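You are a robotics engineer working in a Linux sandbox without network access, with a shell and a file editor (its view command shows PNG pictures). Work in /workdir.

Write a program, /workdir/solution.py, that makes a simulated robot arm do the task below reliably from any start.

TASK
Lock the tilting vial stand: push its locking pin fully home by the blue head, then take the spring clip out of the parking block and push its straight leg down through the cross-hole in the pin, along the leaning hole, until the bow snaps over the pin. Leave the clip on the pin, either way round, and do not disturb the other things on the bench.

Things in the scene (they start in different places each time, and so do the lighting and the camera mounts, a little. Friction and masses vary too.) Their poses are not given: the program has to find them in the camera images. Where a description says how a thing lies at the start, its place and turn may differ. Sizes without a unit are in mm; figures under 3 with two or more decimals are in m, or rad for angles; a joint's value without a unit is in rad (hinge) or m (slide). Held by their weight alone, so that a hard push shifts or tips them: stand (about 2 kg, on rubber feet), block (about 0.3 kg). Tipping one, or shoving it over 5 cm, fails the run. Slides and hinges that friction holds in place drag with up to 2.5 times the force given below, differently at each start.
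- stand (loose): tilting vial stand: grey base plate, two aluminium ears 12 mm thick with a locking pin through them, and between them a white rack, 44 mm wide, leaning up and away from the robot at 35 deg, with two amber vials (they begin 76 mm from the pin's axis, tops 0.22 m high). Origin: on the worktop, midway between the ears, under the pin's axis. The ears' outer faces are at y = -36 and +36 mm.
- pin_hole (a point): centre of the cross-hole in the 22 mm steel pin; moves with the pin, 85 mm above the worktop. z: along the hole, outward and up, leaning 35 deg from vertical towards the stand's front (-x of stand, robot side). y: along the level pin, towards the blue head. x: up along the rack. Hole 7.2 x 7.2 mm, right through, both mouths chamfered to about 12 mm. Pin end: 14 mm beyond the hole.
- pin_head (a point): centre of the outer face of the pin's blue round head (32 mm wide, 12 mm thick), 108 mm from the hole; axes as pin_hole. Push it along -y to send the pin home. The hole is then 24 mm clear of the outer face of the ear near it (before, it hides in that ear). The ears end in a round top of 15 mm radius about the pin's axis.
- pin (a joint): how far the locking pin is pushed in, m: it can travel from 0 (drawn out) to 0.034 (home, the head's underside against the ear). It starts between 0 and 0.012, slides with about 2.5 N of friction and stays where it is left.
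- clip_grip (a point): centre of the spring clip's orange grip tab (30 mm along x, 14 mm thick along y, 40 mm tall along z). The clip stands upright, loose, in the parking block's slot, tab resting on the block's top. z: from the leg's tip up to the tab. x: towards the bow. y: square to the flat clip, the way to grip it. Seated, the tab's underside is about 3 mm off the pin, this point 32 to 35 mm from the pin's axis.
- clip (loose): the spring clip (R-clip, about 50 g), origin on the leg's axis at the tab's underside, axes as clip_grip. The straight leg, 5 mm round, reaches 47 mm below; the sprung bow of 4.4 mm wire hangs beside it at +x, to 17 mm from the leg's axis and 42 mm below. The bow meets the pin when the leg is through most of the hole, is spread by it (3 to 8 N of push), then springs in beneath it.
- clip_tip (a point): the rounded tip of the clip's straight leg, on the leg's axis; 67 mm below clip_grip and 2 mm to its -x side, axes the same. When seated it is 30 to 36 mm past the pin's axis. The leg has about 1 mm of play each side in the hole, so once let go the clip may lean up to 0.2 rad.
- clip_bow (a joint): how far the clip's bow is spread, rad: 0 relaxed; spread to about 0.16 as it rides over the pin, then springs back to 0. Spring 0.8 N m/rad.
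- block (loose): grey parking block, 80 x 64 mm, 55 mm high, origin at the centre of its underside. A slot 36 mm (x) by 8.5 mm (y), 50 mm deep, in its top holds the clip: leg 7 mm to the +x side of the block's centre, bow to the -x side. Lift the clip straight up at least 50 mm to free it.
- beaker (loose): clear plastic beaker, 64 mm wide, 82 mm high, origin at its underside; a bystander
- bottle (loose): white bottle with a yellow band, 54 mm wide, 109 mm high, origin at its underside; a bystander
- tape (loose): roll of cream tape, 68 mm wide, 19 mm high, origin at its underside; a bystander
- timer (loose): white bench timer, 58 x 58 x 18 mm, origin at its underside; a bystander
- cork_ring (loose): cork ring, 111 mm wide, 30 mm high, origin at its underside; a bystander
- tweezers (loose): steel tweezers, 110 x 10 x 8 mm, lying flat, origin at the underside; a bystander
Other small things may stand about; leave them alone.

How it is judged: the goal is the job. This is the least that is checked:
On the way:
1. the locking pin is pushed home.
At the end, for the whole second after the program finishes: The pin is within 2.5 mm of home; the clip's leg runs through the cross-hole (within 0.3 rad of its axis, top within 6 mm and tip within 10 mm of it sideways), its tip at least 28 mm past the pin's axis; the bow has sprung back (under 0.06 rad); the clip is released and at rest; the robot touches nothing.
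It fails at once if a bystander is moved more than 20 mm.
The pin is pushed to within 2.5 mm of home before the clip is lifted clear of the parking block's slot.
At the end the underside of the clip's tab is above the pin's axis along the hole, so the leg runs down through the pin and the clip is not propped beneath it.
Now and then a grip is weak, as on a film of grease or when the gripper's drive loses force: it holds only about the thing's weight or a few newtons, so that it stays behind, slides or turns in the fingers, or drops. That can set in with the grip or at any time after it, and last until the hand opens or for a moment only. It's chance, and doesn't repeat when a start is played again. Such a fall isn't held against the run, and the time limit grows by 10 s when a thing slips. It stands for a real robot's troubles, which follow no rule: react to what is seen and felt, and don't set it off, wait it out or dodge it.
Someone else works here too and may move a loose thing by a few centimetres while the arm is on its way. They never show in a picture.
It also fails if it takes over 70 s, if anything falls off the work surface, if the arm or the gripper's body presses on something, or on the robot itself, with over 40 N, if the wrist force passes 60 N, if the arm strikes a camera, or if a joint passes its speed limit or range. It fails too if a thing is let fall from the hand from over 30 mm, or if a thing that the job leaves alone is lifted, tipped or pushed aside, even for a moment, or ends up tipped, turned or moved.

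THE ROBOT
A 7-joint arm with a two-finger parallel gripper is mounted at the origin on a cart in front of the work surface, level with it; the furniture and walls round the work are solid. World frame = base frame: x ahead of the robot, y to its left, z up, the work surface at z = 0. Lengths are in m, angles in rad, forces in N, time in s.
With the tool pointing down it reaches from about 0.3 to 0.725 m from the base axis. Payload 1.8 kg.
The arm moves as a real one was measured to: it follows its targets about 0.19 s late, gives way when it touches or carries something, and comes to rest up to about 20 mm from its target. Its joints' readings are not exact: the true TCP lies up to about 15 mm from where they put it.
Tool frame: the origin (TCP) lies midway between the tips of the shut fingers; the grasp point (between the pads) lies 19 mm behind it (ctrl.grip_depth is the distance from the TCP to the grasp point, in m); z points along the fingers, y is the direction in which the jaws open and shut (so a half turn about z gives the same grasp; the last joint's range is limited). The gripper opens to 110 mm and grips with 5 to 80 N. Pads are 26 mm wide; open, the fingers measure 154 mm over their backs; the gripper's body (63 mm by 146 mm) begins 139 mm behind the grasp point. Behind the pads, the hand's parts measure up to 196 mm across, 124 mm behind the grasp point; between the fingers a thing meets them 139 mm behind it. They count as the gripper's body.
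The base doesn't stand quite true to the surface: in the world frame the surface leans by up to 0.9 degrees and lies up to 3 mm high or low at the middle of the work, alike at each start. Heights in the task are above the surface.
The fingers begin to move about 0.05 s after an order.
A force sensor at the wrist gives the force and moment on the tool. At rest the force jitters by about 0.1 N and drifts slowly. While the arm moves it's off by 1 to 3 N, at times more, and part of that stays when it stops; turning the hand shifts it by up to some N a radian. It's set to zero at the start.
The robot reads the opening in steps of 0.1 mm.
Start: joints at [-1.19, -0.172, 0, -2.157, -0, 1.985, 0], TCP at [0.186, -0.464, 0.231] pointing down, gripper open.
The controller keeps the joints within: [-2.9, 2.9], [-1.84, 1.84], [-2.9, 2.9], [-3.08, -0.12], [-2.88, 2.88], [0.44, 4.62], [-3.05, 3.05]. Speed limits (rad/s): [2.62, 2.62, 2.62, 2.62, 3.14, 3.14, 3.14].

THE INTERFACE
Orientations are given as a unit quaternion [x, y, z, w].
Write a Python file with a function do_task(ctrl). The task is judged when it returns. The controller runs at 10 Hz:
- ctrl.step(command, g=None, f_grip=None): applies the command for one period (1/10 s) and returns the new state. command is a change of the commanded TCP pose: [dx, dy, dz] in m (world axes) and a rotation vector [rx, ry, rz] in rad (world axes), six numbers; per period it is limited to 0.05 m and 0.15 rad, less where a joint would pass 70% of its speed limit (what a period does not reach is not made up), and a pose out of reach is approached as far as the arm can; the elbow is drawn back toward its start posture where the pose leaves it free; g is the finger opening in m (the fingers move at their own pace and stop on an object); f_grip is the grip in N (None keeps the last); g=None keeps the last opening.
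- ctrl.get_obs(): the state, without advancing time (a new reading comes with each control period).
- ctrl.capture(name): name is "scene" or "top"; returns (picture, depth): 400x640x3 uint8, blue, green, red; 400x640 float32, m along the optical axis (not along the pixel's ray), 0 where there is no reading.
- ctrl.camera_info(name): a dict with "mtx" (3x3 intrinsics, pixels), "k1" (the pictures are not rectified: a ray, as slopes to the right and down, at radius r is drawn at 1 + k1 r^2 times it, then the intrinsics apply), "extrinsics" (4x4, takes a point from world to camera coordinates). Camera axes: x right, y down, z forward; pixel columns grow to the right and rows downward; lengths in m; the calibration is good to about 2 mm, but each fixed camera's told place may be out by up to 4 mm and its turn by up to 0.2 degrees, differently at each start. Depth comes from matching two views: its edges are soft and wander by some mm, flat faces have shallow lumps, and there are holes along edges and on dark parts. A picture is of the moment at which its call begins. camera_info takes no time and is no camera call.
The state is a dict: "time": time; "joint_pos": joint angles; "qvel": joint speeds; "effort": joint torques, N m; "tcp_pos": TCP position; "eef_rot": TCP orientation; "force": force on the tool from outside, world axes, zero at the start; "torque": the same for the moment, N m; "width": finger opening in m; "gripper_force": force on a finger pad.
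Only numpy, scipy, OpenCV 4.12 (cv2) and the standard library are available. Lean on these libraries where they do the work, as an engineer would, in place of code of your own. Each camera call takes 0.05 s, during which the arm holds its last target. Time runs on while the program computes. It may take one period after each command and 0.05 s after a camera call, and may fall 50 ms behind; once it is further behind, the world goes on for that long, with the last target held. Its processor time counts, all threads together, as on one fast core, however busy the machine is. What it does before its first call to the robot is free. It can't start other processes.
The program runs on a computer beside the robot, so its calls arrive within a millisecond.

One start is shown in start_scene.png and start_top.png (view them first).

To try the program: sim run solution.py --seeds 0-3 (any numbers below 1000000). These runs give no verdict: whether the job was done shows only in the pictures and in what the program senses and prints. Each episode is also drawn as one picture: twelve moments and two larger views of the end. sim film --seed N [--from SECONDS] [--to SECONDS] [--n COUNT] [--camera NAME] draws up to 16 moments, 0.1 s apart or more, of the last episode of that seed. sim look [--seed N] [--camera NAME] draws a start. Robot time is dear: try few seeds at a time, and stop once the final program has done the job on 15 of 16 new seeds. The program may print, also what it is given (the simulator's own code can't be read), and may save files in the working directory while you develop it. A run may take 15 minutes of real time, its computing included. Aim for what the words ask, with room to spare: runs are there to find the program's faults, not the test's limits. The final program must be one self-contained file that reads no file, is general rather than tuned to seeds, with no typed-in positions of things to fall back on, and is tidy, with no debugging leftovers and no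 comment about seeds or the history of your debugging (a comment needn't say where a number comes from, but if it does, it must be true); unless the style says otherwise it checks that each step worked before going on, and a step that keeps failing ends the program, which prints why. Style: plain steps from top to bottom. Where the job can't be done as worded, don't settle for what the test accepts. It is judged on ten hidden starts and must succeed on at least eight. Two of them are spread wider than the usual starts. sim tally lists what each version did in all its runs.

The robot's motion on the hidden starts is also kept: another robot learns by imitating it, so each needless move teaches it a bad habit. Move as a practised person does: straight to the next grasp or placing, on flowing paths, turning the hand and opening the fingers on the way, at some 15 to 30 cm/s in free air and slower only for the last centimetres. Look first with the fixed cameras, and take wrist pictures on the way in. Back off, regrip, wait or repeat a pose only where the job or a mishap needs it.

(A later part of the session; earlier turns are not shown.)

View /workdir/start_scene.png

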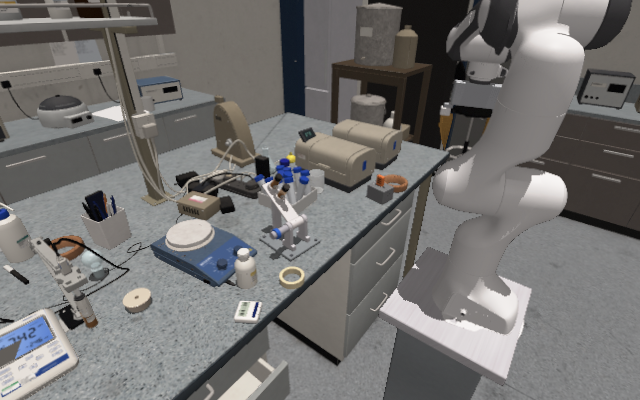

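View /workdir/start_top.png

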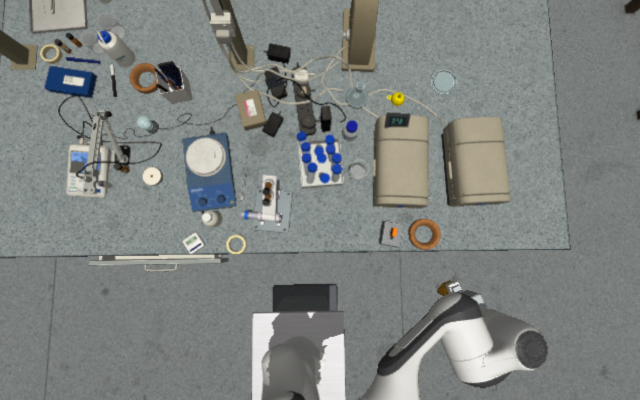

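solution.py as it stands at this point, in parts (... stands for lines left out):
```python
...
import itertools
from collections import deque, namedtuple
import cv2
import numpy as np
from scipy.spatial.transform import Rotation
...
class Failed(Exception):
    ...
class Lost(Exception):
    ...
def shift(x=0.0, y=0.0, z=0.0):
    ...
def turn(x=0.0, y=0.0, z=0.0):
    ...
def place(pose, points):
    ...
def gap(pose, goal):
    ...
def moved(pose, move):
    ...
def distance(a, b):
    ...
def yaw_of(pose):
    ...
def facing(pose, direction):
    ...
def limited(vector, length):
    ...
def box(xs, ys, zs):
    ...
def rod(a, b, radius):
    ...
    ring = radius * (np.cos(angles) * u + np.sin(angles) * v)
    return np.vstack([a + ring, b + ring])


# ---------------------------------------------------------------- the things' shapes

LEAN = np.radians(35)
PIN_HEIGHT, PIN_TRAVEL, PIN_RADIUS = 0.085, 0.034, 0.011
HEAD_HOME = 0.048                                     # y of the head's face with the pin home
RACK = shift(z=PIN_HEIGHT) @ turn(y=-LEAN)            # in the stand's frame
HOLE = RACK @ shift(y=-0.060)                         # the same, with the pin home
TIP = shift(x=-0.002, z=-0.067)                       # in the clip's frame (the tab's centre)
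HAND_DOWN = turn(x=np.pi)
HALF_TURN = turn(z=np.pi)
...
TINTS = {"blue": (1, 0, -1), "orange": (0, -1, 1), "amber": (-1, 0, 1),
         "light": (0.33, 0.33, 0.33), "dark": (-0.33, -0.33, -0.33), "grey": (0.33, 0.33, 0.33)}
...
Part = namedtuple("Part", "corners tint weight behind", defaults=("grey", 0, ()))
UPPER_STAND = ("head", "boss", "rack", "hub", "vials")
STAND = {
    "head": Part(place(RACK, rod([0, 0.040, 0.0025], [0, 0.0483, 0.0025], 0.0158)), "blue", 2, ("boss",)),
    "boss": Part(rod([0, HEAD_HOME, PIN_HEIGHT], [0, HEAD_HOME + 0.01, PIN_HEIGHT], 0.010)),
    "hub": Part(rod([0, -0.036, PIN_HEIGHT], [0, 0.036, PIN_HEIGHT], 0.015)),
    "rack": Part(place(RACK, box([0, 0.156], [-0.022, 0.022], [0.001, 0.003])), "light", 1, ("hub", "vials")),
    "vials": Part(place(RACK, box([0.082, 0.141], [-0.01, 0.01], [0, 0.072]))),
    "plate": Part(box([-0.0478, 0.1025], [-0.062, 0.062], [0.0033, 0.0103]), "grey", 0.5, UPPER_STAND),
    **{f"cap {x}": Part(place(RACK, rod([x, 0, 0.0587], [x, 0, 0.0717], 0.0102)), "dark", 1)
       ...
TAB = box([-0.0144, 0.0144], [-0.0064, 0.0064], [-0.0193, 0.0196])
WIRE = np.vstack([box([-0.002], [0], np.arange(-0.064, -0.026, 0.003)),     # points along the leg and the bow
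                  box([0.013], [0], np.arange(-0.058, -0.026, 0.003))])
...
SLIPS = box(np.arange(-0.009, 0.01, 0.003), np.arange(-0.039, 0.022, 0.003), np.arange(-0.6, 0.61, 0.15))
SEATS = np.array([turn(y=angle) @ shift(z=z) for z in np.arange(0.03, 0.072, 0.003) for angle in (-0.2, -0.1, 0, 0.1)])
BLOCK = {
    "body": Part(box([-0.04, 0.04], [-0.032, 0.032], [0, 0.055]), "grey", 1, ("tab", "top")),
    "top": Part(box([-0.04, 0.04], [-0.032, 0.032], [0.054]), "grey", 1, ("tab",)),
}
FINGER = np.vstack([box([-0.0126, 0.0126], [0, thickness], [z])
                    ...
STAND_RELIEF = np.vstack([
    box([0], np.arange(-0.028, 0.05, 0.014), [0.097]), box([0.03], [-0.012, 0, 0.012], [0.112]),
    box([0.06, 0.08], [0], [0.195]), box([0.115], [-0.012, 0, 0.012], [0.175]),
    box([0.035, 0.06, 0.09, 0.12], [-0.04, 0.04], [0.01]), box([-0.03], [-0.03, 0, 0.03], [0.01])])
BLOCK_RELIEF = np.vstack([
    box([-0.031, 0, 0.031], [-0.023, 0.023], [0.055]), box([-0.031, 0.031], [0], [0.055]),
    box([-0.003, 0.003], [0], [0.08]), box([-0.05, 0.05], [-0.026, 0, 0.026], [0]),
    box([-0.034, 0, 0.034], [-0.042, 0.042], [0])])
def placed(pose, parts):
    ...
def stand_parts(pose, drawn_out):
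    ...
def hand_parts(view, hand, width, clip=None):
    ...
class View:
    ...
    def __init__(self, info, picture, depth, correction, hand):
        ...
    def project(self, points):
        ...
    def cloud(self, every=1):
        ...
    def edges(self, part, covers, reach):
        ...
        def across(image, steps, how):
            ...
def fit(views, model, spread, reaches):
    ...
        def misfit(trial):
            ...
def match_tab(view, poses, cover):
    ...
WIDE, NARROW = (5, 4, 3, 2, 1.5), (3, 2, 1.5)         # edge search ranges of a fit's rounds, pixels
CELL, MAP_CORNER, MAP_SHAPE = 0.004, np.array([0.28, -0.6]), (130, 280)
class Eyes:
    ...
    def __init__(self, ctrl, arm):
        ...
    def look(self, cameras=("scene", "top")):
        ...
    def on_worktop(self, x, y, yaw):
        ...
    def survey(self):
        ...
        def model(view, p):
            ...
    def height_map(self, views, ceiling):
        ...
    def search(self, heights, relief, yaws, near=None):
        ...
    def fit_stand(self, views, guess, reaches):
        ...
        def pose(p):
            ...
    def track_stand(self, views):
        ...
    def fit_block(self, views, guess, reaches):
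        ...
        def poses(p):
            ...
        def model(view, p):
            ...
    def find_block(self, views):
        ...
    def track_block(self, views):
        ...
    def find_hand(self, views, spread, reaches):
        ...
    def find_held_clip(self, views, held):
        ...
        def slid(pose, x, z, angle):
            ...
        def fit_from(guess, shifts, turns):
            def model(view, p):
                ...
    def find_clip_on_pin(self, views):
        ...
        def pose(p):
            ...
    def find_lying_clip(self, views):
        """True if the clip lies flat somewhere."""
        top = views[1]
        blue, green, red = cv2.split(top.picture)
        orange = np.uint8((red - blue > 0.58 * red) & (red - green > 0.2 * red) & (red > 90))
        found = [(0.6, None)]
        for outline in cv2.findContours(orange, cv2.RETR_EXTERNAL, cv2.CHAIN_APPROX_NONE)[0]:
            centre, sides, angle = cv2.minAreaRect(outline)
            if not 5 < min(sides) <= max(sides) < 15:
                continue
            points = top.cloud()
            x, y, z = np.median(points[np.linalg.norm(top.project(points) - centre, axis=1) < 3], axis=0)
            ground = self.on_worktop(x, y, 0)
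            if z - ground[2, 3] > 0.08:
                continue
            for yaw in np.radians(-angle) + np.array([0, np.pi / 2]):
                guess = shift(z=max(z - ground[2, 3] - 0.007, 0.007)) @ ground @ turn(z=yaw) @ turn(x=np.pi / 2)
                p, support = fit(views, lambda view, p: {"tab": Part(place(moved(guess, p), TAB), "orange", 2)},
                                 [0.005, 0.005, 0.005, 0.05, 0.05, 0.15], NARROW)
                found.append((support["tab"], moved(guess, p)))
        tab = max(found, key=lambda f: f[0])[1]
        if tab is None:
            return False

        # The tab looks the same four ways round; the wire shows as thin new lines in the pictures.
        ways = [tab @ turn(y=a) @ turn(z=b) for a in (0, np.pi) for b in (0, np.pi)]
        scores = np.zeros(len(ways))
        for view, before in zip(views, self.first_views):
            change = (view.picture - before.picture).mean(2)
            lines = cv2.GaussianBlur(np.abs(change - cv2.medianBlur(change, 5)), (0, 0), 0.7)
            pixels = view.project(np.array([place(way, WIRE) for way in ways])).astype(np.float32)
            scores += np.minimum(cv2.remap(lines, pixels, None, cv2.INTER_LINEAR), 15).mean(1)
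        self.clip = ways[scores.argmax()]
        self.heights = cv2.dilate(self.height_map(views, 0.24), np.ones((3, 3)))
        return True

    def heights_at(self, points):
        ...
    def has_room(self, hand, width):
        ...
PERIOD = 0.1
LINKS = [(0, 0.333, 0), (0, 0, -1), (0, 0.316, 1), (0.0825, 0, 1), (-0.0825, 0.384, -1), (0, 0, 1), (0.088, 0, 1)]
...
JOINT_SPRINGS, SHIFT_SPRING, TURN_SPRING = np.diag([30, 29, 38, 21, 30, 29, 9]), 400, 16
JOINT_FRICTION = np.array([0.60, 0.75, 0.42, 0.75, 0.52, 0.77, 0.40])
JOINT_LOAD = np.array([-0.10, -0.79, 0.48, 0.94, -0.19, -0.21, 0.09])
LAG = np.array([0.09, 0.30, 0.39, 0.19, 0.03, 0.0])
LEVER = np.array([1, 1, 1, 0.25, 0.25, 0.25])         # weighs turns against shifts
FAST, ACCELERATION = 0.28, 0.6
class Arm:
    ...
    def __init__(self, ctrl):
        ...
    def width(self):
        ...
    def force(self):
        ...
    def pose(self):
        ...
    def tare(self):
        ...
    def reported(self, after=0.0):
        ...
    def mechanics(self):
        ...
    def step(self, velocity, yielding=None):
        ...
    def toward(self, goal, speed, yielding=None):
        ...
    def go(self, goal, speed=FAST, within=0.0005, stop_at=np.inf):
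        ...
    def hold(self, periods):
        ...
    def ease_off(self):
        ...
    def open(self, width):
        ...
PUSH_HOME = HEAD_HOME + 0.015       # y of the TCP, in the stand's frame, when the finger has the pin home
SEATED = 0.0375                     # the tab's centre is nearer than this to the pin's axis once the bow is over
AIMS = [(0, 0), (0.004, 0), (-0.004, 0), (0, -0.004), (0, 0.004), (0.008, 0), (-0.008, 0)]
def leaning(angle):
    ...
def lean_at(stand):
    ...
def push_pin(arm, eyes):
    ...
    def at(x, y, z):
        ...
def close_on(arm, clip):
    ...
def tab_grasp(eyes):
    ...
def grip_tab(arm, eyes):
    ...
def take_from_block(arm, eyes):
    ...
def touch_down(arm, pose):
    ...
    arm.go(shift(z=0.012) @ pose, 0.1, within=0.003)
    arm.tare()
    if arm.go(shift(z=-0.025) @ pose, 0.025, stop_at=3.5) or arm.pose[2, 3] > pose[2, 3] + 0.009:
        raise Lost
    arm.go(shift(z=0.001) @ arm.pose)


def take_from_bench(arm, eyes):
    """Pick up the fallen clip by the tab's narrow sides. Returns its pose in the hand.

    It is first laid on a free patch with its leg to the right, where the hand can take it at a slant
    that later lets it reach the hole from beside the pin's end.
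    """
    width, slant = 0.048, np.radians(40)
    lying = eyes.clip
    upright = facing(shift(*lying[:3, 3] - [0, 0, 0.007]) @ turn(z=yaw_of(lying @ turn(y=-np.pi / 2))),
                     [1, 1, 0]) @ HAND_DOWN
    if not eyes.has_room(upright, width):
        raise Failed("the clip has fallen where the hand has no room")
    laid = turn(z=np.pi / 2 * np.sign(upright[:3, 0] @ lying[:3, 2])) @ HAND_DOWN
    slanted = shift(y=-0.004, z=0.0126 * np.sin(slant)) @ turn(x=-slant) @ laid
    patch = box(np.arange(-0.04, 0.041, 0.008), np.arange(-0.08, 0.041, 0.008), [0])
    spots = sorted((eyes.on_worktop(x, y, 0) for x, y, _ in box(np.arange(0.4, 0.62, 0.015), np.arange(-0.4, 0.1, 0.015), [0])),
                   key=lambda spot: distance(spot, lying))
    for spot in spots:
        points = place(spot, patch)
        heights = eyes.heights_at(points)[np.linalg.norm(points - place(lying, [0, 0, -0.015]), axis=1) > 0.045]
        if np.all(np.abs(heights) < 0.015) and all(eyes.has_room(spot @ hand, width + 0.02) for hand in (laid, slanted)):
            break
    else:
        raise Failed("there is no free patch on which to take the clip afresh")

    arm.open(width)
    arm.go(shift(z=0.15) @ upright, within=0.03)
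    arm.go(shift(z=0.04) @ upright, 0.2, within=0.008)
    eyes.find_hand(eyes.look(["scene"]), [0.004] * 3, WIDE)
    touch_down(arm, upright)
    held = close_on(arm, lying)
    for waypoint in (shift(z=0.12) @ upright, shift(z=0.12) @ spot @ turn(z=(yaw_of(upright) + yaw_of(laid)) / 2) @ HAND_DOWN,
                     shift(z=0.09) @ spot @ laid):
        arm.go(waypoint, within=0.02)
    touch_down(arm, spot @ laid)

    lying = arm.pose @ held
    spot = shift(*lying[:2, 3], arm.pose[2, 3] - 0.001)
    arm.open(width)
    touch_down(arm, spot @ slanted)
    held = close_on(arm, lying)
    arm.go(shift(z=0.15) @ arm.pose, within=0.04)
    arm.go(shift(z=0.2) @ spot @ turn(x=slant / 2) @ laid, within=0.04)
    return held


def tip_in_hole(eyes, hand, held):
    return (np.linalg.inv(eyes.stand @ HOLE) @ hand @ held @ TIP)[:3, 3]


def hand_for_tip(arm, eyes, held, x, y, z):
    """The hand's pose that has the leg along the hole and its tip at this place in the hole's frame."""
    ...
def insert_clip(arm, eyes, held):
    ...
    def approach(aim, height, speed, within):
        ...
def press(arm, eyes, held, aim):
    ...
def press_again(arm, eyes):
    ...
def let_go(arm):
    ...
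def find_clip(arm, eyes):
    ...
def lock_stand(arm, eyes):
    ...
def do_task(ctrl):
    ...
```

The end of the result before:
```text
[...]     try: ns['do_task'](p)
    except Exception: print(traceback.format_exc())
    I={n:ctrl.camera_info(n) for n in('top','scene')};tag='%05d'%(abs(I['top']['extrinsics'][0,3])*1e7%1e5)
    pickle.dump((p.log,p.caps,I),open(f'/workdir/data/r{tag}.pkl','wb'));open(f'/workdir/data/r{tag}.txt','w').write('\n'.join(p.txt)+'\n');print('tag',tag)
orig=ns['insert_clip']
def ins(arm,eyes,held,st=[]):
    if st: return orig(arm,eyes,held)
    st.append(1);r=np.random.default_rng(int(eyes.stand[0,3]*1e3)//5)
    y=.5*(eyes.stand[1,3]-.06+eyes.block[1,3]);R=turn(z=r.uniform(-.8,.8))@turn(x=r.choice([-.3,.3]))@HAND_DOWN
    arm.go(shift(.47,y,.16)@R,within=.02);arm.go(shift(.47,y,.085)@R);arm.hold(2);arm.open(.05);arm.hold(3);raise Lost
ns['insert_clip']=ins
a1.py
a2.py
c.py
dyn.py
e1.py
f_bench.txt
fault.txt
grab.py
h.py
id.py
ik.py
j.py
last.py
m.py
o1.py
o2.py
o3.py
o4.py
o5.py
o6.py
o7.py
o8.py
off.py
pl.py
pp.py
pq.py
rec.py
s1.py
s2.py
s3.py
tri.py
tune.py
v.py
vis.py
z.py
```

```bash
cd /workdir && cat -n solution.py | sed -n 793,1000p; cat dev/pl.py dev/off.py dev/last.py; sim tally
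```

View /workdir/start_scene.png

View /workdir/start_top.png

```text
   793	def insert_clip(arm, eyes, held):
   794	    """Carry the clip to the hole, feed its leg in and press it down as far as it goes."""
   795	    def approach(aim, height, speed, within):
   796	        """Go to this height above the hole and look; once more if the look finds things out of place."""
   797	        nonlocal held
   798	        for _ in range(3):
   799	            goal = hand_for_tip(arm, eyes, held, *aim, height)
   800	            arm.go(goal, speed, within)
   801	            views = eyes.look()
   802	            eyes.track_stand(views)
   803	            held, _ = eyes.find_held_clip(views, held)
   804	            if np.linalg.norm(gap(goal, hand_for_tip(arm, eyes, held, *aim, height)) * LEVER) < 0.012:
   805	                break
   806	
   807	    approach((0, 0), 0.058, FAST, 0.012)
   808	    for aim in AIMS:
   809	        approach(aim, 0.029, 0.08, 0.004)
   810	        for _ in range(25):
   811	            tip = tip_in_hole(eyes, arm.pose, held)
   812	            if np.linalg.norm(tip[:2] - aim) < 0.0015 and tip[2] < 0.022:
   813	                break
   814	            arm.toward(hand_for_tip(arm, eyes, held, *aim, 0.014), 0.03)
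   815	        press(arm, eyes, held, aim)
   816	        held, _ = eyes.find_held_clip(eyes.look(), held)
   817	        tip = tip_in_hole(eyes, arm.pose, held)
   818	        if tip[2] < -0.004 and np.linalg.norm(tip[:2]) < 0.009:
   819	            eyes.clip = arm.pose @ held
   820	            return
   821	        arm.go(shift(*(0.024 - tip[2]) * (eyes.stand @ HOLE)[:3, 2]) @ arm.pose, 0.08, within=0.005)
   822	    raise Failed("the clip's leg will not go into the hole")
   823	
   824	
   825	def press(arm, eyes, held, aim):
   826	    """Push the leg down the hole, giving way to sideways forces, until it is stopped."""
   827	    hole, give = eyes.stand @ HOLE, np.zeros(2)
   828	    arm.tare()
   829	    for _ in range(70):
   830	        depth, force = tip_in_hole(eyes, arm.pose, held)[2], arm.force @ hole[:3, :3]
   831	        at_mouth, at_seat = depth > 0.002, depth < -0.029
   832	        fingers_at_pin = (np.linalg.inv(hole) @ arm.pose)[2, 3] < 0.02
   833	        if force[2] > (6 if at_mouth or at_seat else 14) or depth < -0.041 or fingers_at_pin:
   834	            break
   835	        give = np.clip(give + 0.0002 * (force[:2] - np.clip(force[:2], -0.8, 0.8)), -0.004, 0.004)
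   836	        ahead = tip_in_hole(eyes, shift(*arm.offset) @ arm.target, held)[2] - 0.008
   837	        arm.toward(hand_for_tip(arm, eyes, held, *aim + give, ahead),
   838	                   0.025 if at_mouth or depth < -0.022 else 0.04, yielding=hole[:3, 2])
   839	    arm.ease_off()
   840	
   841	
   842	def press_again(arm, eyes):
   843	    """Take a fresh grip on a clip that is only part of the way in, and press it down."""
   844	    arm.open(0.04)
   845	    arm.go(tab_grasp(eyes) @ shift(z=-0.04), within=0.015)
   846	    press(arm, eyes, grip_tab(arm, eyes), (0, 0))
   847	
   848	
   849	def let_go(arm):
   850	    """Open the fingers and draw them back."""
   851	    arm.open(max(arm.width, 0.012) + 0.024)
   852	    arm.hold(2)
   853	    arm.go(arm.pose @ shift(z=-0.065), 0.2, within=0.002)
   854	
   855	
   856	def find_clip(arm, eyes):
   857	    """Say where the clip is: "seated", "part way" into the hole, in the "block" or on the "bench"."""
   858	    for arm_aside in (False, True):
   859	        if arm_aside:
   860	            arm.go(shift(0.29, min(arm.pose[1, 3], 0) - 0.1, 0.22) @ HAND_DOWN, within=0.01)
   861	        views = eyes.look()
   862	        eyes.track_stand(views)
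   863	        if eyes.find_clip_on_pin(views):
   864	            return "seated" if (np.linalg.inv(eyes.stand @ HOLE) @ eyes.clip)[2, 3] < SEATED else "part way"
   865	        if eyes.track_block(views):
   866	            return "block"
   867	    if eyes.find_lying_clip(views):
   868	        return "bench"
   869	    raise Failed("the clip has fallen out of sight")
   870	
   871	
   872	def lock_stand(arm, eyes):
   873	    eyes.survey()
   874	    views = push_pin(arm, eyes)
   875	    eyes.track_block(views)
   876	
   877	    where = "block"
   878	    for _ in range(5):
   879	        try:
   880	            if where == "block":
   881	                insert_clip(arm, eyes, take_from_block(arm, eyes))
   882	            elif where == "bench":
   883	                insert_clip(arm, eyes, take_from_bench(arm, eyes))
   884	            else:
   885	                press_again(arm, eyes)
   886	        except Lost:
   887	            print("The clip is not firmly in the fingers; looking for it.")
   888	        let_go(arm)
   889	        where = find_clip(arm, eyes)
   890	        if where == "seated":
   891	            break
   892	    else:
   893	        raise Failed("the clip keeps slipping")
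   894	
   895	    if eyes.drawn_out > 0.002:
   896	        push_pin(arm, eyes)
   897	
   898	
   899	def do_task(ctrl):
   900	    arm = Arm(ctrl)
   901	    try:
   902	        lock_stand(arm, Eyes(ctrl, arm))
   903	        print("Done: the pin is home and the clip is seated.")
   904	    except Failed as reason:
   905	        arm.holding = False
   906	        arm.ease_off()
   907	        arm.hold(2)
   908	        print(f"Stopped: {reason}.")
import pickle,sys,numpy as np,cv2
sys.path.insert(0,'/workdir');import solution as S
from c import proj
np.set_printoptions(suppress=True,linewidth=220,precision=1)
log,caps,I=pickle.load(open(f'/workdir/data/r{sys.argv[1]}.pkl','rb'))
if len(sys.argv)>2:
  for i,l in enumerate(log):
    o=l['o']
    if float(sys.argv[2])<=o['time']<=float(sys.argv[3]): print('%.2f'%o['time'],l['target'][:3,3]*1e3,(o['tcp_pos']-l['target'][:3,3])*1e3,o['force'],l['fr'][[0,1,3,5]]*1e3,l['trim'][[0,1,3,5]]*1e3,(o['joint_pos']-log[i-1]['o']['joint_pos'])[[0,1,3,5]]*1e3,'%.1f'%(o['width']*1e3))
T=[]
for n,k,(im,dp) in caps:
    if k==0: continue
    o=log[k-1]['o'];u,v=proj(I[n],o['tcp_pos']-[0,0,.02]).astype(int);h=32
    a=cv2.resize(np.pad(im,((h,h),(h,h),(0,0)))[v:v+2*h,u:u+2*h],None,fx=5,fy=5,interpolation=cv2.INTER_CUBIC);cv2.putText(a,'%.1f'%o['time'],(4,16),0,.6,(0,255,255),2);T.append(a)
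T=T[-36:];T+=[T[0]*0]*(-len(T)%6)
cv2.imwrite('/workdir/pics/v.png',np.vstack([np.hstack(T[i:i+6]) for i in range(0,len(T),6)]))
import pickle,sys,numpy as np,cv2
sys.path.insert(0,'/workdir');from solution import *
import solution as S
np.set_printoptions(suppress=True,linewidth=220,precision=4,legacy='1.25')
class Rep:
    def __init__(s,tag): s.log,s.caps,s.I=pickle.load(open(f'/workdir/data/r{tag}.pkl','rb'));s.k=0
    def get_obs(s): return s.log[max(s.caps[s.k][1]-1,0)]['o']
    def camera_info(s,n): return s.I[n]
    def capture(s,n): assert s.caps[s.k][0]==n;s.k+=1;return s.caps[s.k-1][2]
def start(tag):
    c=Rep(tag);arm=Arm(c);e=Eyes(c,arm);e.survey();return c,arm,e
def at(c,arm,e,k,cams=('scene','top')):
    c.k=k;arm.obs=c.get_obs();arm.offset=c.log[c.caps[k][1]-1]['off'].copy();return e.look(cams)
def draw(view,parts,c,h=30,z=14):
    u,v=view.project(np.array(c)).astype(int)
    im=np.pad(view.picture.astype('u1'),((h,h),(h,h),(0,0)))
    a=cv2.resize(im[v:v+2*h,u:u+2*h],None,fx=z,fy=z,interpolation=cv2.INTER_CUBIC)
    for p in parts:
        uv=(view.project(p)-[u-h,v-h]+.5)*z-.5
        cv2.polylines(a,[(cv2.convexHull(uv.astype('f4'))*16).astype('i4')],True,(0,255,0),1,cv2.LINE_AA,4)
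    return a
from off import *
R=[]
for t in sys.argv[1:]:
    c=Rep(t);s,tp=[x for x in c.caps if x[0]=='scene'][-1][2][0],[x for x in c.caps if x[0]=='top'][-1][2][0]
    R.append(np.hstack([cv2.resize(tp[160:290,220:440],None,fx=4,fy=4,interpolation=cv2.INTER_CUBIC),cv2.resize(s[150:280,230:450],None,fx=4,fy=4,interpolation=cv2.INTER_CUBIC)]))
cv2.imwrite('pics/v.png',np.vstack(R))
version 1, dev/grab.py: 2 runs, on seeds 0-1; peak wrist force 0 N, highest fall 0 mm, largest shift of a thing to be left alone 0 mm
version 2, dev/grab.py: 10 runs, on seeds 2-11; peak wrist force 0 N, highest fall 0 mm, largest shift of a thing to be left alone 0 mm
version 3, dev/e1.py: 1 runs, on seeds 0; peak wrist force 1 N, highest fall 0 mm, largest shift of a thing to be left alone 0 mm
version 4, dev/rec.py: 1 runs, on seeds 0; peak wrist force 21 N, highest fall 656 mm, largest shift of a thing to be left alone 6 mm
version 5, dev/rec.py: 2 runs, on seeds 0-1; peak wrist force 18 N, highest fall 0 mm, largest shift of a thing to be left alone 7 mm
version 6, dev/rec.py: 12 runs, on seeds 2-13; peak wrist force 18 N, highest fall 0 mm, largest shift of a thing to be left alone 9 mm
version 7, dev/rec.py: 3 runs, on seeds 2-4; peak wrist force 10 N, highest fall 798 mm, largest shift of a thing to be left alone 1 mm
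version 8, dev/rec.py: 2 runs, on seeds 9-10; peak wrist force 13 N, highest fall 18 mm, largest shift of a thing to be left alone 35 mm
The program as it stands hasn't run.
```

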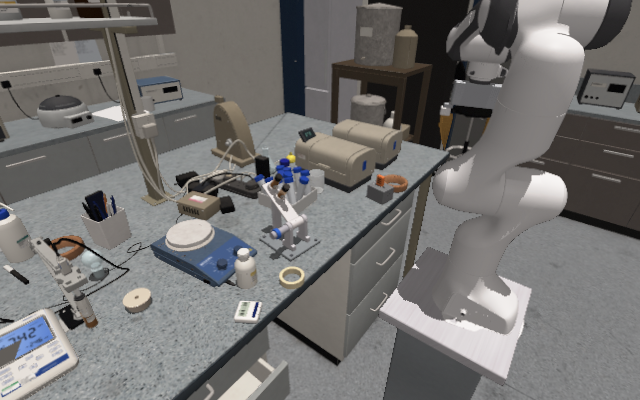

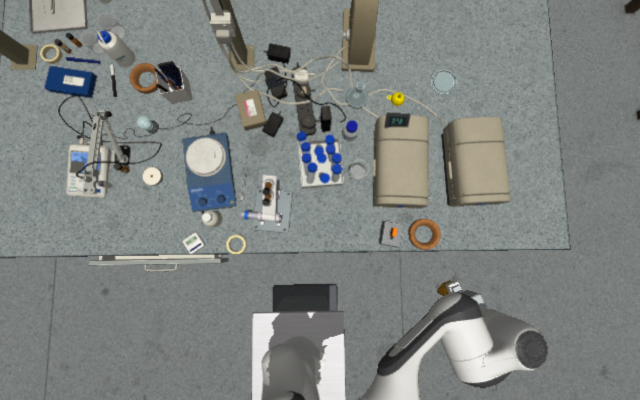

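```bash
cd /workdir && cat > dev/o9.py <<'E'
from off import *
for tag in ('10117','40979'):
    c,arm,e=start(tag)
    ks=[k for k,(n,i,_) in enumerate(c.caps) if n=='scene' and i and 'find_clip' in c.log[i-1]['stack']]
    v=at(c,arm,e,ks[0]);print(e.find_lying_clip(v),e.clip[:3,3],e.stand[:3,3],e.block[:3,3])
    lying=e.clip;width,slant=.048,np.radians(40)
    upright = facing(shift(*lying[:3, 3] - [0, 0, 0.007]) @ turn(z=yaw_of(lying @ turn(y=-np.pi / 2))),[1, 1, 0]) @ HAND_DOWN
    laid = turn(z=np.pi / 2 * np.sign(upright[:3, 0] @ lying[:3, 2])) @ HAND_DOWN
    slanted = shift(y=-0.004, z=0.0126 * np.sin(slant)) @ turn(x=-slant) @ laid
    print(slanted)
    patch = box(np.arange(-0.04, 0.041, 0.008), np.arange(-0.08, 0.041, 0.008), [0])
    im=cv2.applyColorMap(np.uint8(np.clip(e.heights+.01,0,.1)*2550),cv2.COLORMAP_JET);im[e.heights<-.5]=0
    im=cv2.resize(im,None,fx=6,fy=6,interpolation=0)
    for x,y,_ in box(np.arange(0.37, 0.62, 0.015), np.arange(-0.4, 0.1, 0.015), [0]):
        spot=e.on_worktop(x,y,0);points=place(spot,patch)
        h=e.heights_at(points)[np.linalg.norm(points - place(lying, [0, 0, -0.015]), axis=1) > 0.045]
        ok=[np.all(np.abs(h)<.015),e.has_room(spot@laid,width+.02),e.has_room(spot@slanted,width+.02)]
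        p=((np.array([x,y])-MAP_CORNER)/CELL*6+3).astype(int)
        for j,o in enumerate(ok):
            if o: cv2.circle(im,(p[1]+5*j-5,p[0]),2,[(255,255,255),(0,255,0),(255,0,255)][j],-1)
    cv2.imwrite(f'pics/h{tag}.png',im[:600,200:1200][::-1,::-1])
cv2.imwrite('pics/v.png',np.vstack([cv2.imread(f'pics/h{t}.png') for t in ('10117','40979')]))
E
python3 dev/o9.py
```

View /workdir/pics/v.png

```text
True [ 0.4335 -0.1546  0.0104] [ 0.4555 -0.0043  0.0025] [ 0.4412 -0.3101  0.0027]
[[ 0.      1.      0.      0.    ]
 [ 0.766   0.     -0.6428 -0.004 ]
 [-0.6428  0.     -0.766   0.0081]
 [ 0.      0.      0.      1.    ]]
True [ 0.4064 -0.1061  0.0124] [0.5661 0.101  0.0018] [ 0.4402 -0.2876  0.0041]
[[ 0.      1.      0.      0.    ]
 [ 0.766   0.     -0.6428 -0.004 ]
 [-0.6428  0.     -0.766   0.0081]
 [ 0.      0.      0.      1.    ]]
```

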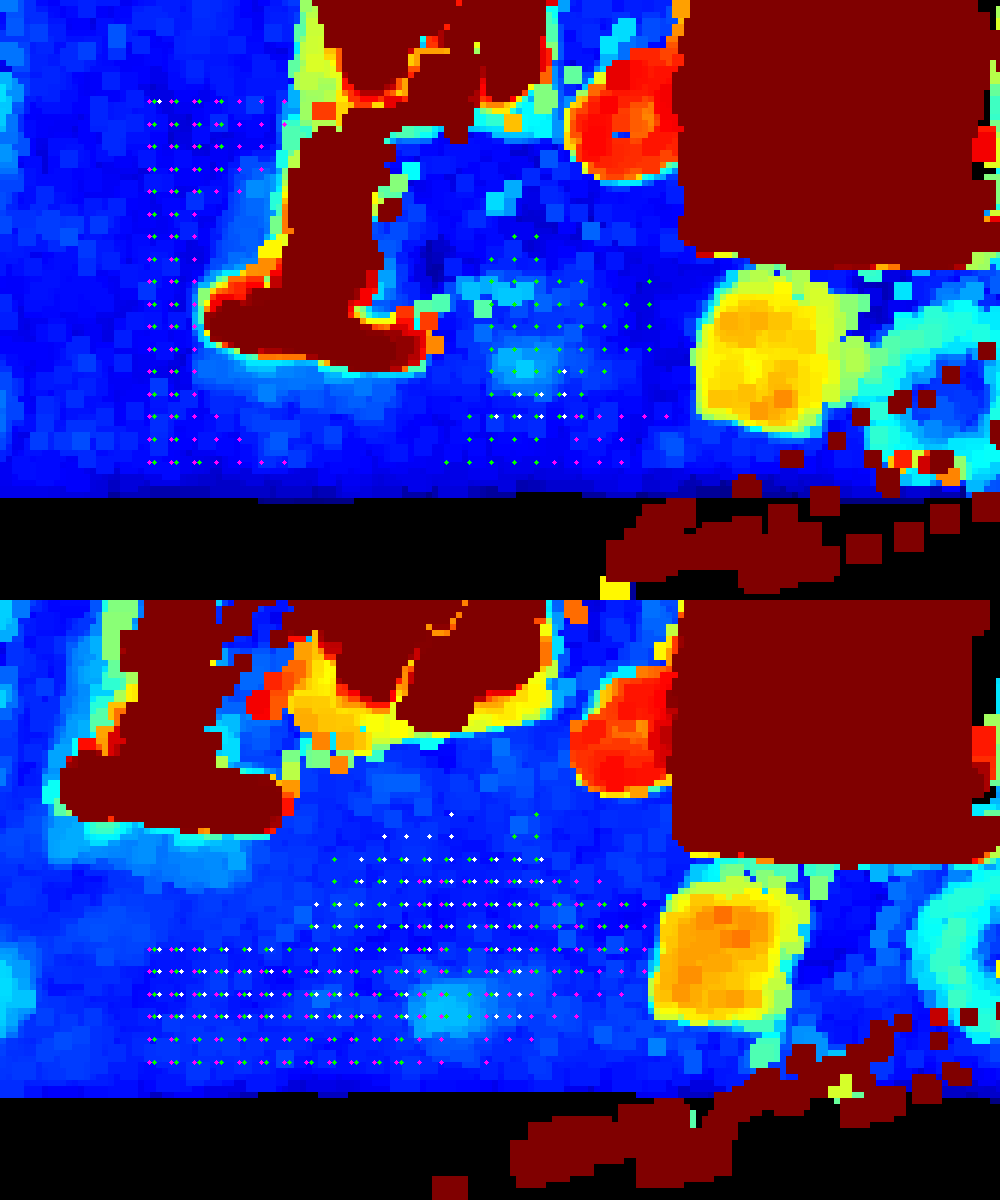

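```bash
cd /workdir && cp solution.py dev/sol_v8.py && python3 - <<'E'
s=open('solution.py').read()
a=s.index('def take_from_bench');b=s.index('def tip_in_hole')
s=s[:a]+'''def cross_over(arm, eyes, *poses):
    """Rise above everything that stands along the way, and pass over these poses in turn."""
    start = arm.pose
    way = np.linspace(start[:3, 3], poses[-1][:3, 3], 20)[:, None]
    corridor = way + box(np.arange(-0.07, 0.071, 0.01), np.arange(-0.07, 0.071, 0.01), [0])
    level = max(eyes.heights_at(corridor.reshape(-1, 3)).max(), 0.05) + 0.04
    for pose in (start,) + poses:
        arm.go(shift(z=max(level - pose[2, 3], 0)) @ pose, within=0.02)


def free_spot(eyes, hands, width):
    """The bare patch nearest to the fallen clip at which there is room for each of these poses of the hand."""
    patch = box(np.arange(-0.024, 0.025, 0.008), np.arange(-0.072, 0.025, 0.008), [0])
    spots = [eyes.on_worktop(x, y, 0) for x, y, _ in box(np.arange(0.38, 0.6, 0.015), np.arange(-0.45, 0.3, 0.015), [0])]
    for spot in sorted(spots, key=lambda spot: distance(spot, eyes.clip)):
        points = place(spot, patch)
        heights = eyes.heights_at(points)[np.linalg.norm(points - place(eyes.clip, [0, 0, -0.015]), axis=1) > 0.045]
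        if np.all(np.abs(heights) < 0.015) and all(eyes.has_room(spot @ hand, width + 0.01) for hand in hands):
            return spot
    raise Failed("there is no free patch on which to take the clip afresh")


def take_from_bench(arm, eyes):
    """Pick up the fallen clip by the tab's narrow sides. Returns its pose in the hand.

    It is first laid on a free patch with its leg to the right, where the hand can take it at a slant
    that later lets it reach the hole from beside the pin's end.
    """
    width, slant = 0.048, np.radians(40)
    lying = eyes.clip
    upright = shift(*lying[:3, 3] - [0, 0, 0.007]) @ turn(z=yaw_of(lying @ turn(y=-np.pi / 2)))
    upright = facing(upright, [1, 1, 0]) @ HAND_DOWN
    if not eyes.has_room(upright, width):
        raise Failed("the clip has fallen where the hand has no room")
    laid = turn(z=np.pi / 2 * np.sign(upright[:3, 0] @ lying[:3, 2])) @ HAND_DOWN
    slanted = shift(y=-0.004, z=0.0126 * np.sin(slant)) @ turn(x=-slant) @ laid
    spot = free_spot(eyes, (laid, slanted), width)

    arm.open(width)
    cross_over(arm, eyes, upright)
    arm.go(shift(z=0.04) @ upright, 0.2, within=0.008)
    eyes.find_hand(eyes.look(["scene"]), [0.004] * 3, WIDE)
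    touch_down(arm, upright)
    held = close_on(arm, lying)
    half_way = turn(z=(yaw_of(upright) + yaw_of(laid)) / 2) @ HAND_DOWN
    cross_over(arm, eyes, spot @ half_way, spot @ laid)
    touch_down(arm, spot @ laid)

    lying = arm.pose @ held
    spot = shift(*lying[:2, 3], arm.pose[2, 3] - 0.001)
    arm.open(width)
    touch_down(arm, spot @ slanted)
    held = close_on(arm, lying)
    beside_pin = shift(*place(eyes.stand, [-0.07, -0.12, 0.18])) @ turn(x=slant / 2) @ laid
    cross_over(arm, eyes, beside_pin)
    return held


'''+s[b:]
s=s.replace('''        found = [(0.6, None)]
        for outline''','''        points, found = top.cloud(), [(0.6, None)]
        pixels = top.project(points)
        for outline''').replace('''            points = top.cloud()
            x, y, z = np.median(points[np.linalg.norm(top.project(points) - centre, axis=1) < 3], axis=0)''','''            x, y, z = np.median(points[np.linalg.norm(pixels - centre, axis=1) < 3], axis=0)''')
s=s.replace('''            pixels = view.project(np.array([place(way, WIRE) for way in ways])).astype(np.float32)
            scores += np.minimum(cv2.remap(lines, pixels,''','''            wires = view.project(np.array([place(way, WIRE) for way in ways])).astype(np.float32)
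            scores += np.minimum(cv2.remap(lines, wires,''')
s=s.replace("PIN_HEIGHT, PIN_TRAVEL, PIN_RADIUS = 0.085, 0.034, 0.011","PIN_HEIGHT, PIN_TRAVEL = 0.085, 0.034")
open('solution.py','w').write(s)
E
cat > dev/o10.py <<'E'
from off import *
import time
for tag in ('10117','40979'):
    c,arm,e=start(tag)
    ks=[k for k,(n,i,_) in enumerate(c.caps) if n=='scene' and i and 'find_clip' in c.log[i-1]['stack']]
    v=at(c,arm,e,ks[-1 if tag=='10117' else 1]);e.find_lying_clip(v);slant=.7
    laid=turn(z=np.pi/2)@HAND_DOWN;sl=shift(y=-0.004, z=0.0126 * np.sin(slant)) @ turn(x=-slant) @ laid
    v=at(c,arm,e,ks[1]);e.find_lying_clip(v)
    t=time.time();print(e.clip[:3,3],free_spot(e,(laid,sl),.048)[:3,3],time.time()-t)
# block moved by 3 cm: recover from the approach picture
import glob
r=np.random.default_rng(0)
for tag in '86743 61596 73542 74235 52376 02423 92995 40979 10117 72958 50557 75698'.split():
    c,arm,e=start(tag);B,C=e.block,e.clip;out=[]
    ks=[k for k,(n,i,_) in enumerate(c.caps) if n=='scene' and i and 'take_from_block' in c.log[i-1]['stack']]
    v=at(c,arm,e,ks[0],['scene'])
    for d in (.006,.012,.02,.03,.04):
        a=r.uniform(0,6.3);M=np.r_[d*np.cos(a),d*np.sin(a),0,0,0,r.uniform(-.25,.25)]
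        e.block=moved(B,M);e.clip=e.block@np.linalg.inv(B)@C
        ok=e.track_block(v);out.append((ok,*(gap(C,e.clip)[[0,1,5]]*1e3).round()))
    print(tag,out)
E
python3 dev/o10.py; cat dev/ik.py
```

```text
import numpy as np
from scipy.spatial.transform import Rotation as Ro
from scipy.optimize import least_squares
DH=[(0,.333,0),(0,0,-np.pi/2),(0,.316,np.pi/2),(.0825,0,np.pi/2),(-.0825,.384,-np.pi/2),(0,0,np.pi/2),(.088,0,np.pi/2)]
def fk(q,L=0):
    T=np.eye(4)
    for (a,d,al),t in zip(DH,q):
        c,s,ca,sa=np.cos(t),np.sin(t),np.cos(al),np.sin(al)
        T=T@np.array([[c,-s,0,a],[s*ca,c*ca,-sa,-d*sa],[s*sa,c*sa,ca,d*ca],[0,0,0,1]])
    T[:3,3]+=T[:3,2]*(.107+L);return T
if __name__=='__main__':
    q0=np.array([-1.19000832,-.167626864,0,-2.15859647,0,1.98540084,0]);T=fk(q0);print(T);L=T[2,3]-.22823391;print(L,fk(q0,L))
    for x in(.36,.40,.45,.55):
      for tilt in(20,35):
        R=Ro.from_euler('y',-tilt,degrees=True).as_matrix()@np.diag([1,-1,-1])
        def f(q):
            T=fk(q,L);return np.r_[T[:3,3]-[x,0,.11],Ro.from_matrix(T[:3,:3]@R.T).as_rotvec(),1e-3*q[2]]
        print(x,tilt,least_squares(f,[0,0,0,-2.3,0,2.5,0]).x.round(2))
Traceback (most recent call last):
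  File "/workdir/dev/o10.py", line 8, in <module>
    v=at(c,arm,e,ks[1]);e.find_lying_clip(v)
                 ~~^^^
IndexError: list index out of range
```

```bash
cd /workdir && sed -i 's/^    v=at(c,arm,e,ks\[1\]);e.find_lying_clip(v)$//; s/ks\[-1 if tag==.10117. else 1\]/ks[0]/' dev/o10.py && python3 dev/o10.py; cd dev; python3 ik.py | tail -8
```

```text
[ 0.4335 -0.1546  0.0104] [ 0.395  -0.165   0.0033] 0.0187838077545166
[ 0.4064 -0.1061  0.0124] [ 0.425  -0.105   0.0039] 0.015264272689819336
86743 [(True, 0.0, 0.0, 7.0), (True, 0.0, 0.0, 7.0), (True, 0.0, 0.0, 7.0), (True, 0.0, 0.0, 7.0), (True, 0.0, 0.0, 7.0)]
61596 [(True, 0.0, 1.0, -37.0), (True, 0.0, 1.0, -37.0), (True, 0.0, 1.0, -37.0), (True, 0.0, 1.0, -37.0), (True, 0.0, 1.0, -37.0)]
73542 [(True, 1.0, 0.0, -7.0), (True, 1.0, 0.0, -7.0), (True, 1.0, 0.0, -7.0), (True, 1.0, 0.0, -7.0), (True, 1.0, 0.0, -7.0)]
74235 [(True, 0.0, 1.0, 34.0), (True, 0.0, 1.0, 34.0), (True, 0.0, 1.0, 34.0), (True, 0.0, 1.0, 34.0), (True, 0.0, 1.0, 34.0)]
52376 [(True, -0.0, 1.0, -2913.0), (True, -0.0, 1.0, -2913.0), (True, -0.0, 1.0, -2913.0), (True, -0.0, 1.0, -2913.0), (True, -0.0, 1.0, -2913.0)]
02423 [(True, -0.0, 0.0, 27.0), (True, -0.0, 0.0, 27.0), (True, -0.0, 0.0, 27.0), (True, -0.0, 0.0, 27.0), (True, -0.0, 0.0, 27.0)]
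92995 [(True, -0.0, -0.0, -39.0), (True, -0.0, -0.0, -39.0), (True, -0.0, -0.0, -39.0), (True, -0.0, -0.0, -39.0), (True, -0.0, -0.0, -39.0)]
40979 [(True, -0.0, 0.0, -5.0), (True, -0.0, 0.0, -5.0), (True, -0.0, 0.0, -5.0), (True, -0.0, 0.0, -5.0), (True, -0.0, 0.0, -5.0)]
10117 [(True, 0.0, 1.0, 29.0), (True, 0.0, 1.0, 29.0), (True, 0.0, 1.0, 29.0), (True, 0.0, 1.0, 29.0), (True, 0.0, 1.0, 29.0)]
72958 [(True, -0.0, -0.0, -90.0), (True, -0.0, -0.0, -90.0), (True, -0.0, -0.0, -90.0), (True, -0.0, -0.0, -90.0), (True, -0.0, -0.0, -90.0)]
50557 [(True, 1.0, 1.0, 510.0), (True, 1.0, 1.0, 510.0), (True, 1.0, 1.0, 510.0), (True, 1.0, 1.0, 510.0), (True, 1.0, 1.0, 510.0)]
75698 [(True, -0.0, 1.0, 40.0), (True, -0.0, 1.0, 40.0), (True, -0.0, 1.0, 40.0), (True, -0.0, 1.0, 40.0), (True, -0.0, 1.0, 40.0)]
0.36 20 [ 0.   -0.84 -0.   -3.15  0.    2.66  0.  ]
0.36 35 [ 0.   -2.78 -0.   -3.77 -0.    1.61  0.  ]
0.4 20 [ 0.   -0.63  0.   -3.04  0.    2.75  0.  ]
0.4 35 [ 0.   -0.73 -0.   -3.3  -0.    3.18  0.  ]
0.45 20 [ 0.   -0.43 -0.   -2.89  0.    2.81  0.  ]
0.45 35 [ 0.   -0.46  0.   -3.14  0.    3.3   0.  ]
0.55 20 [ 0.   -0.12  0.   -2.59  0.    2.82 -0.  ]
0.55 35 [-0.   -0.13 -0.   -2.83 -0.    3.31  0.  ]
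```

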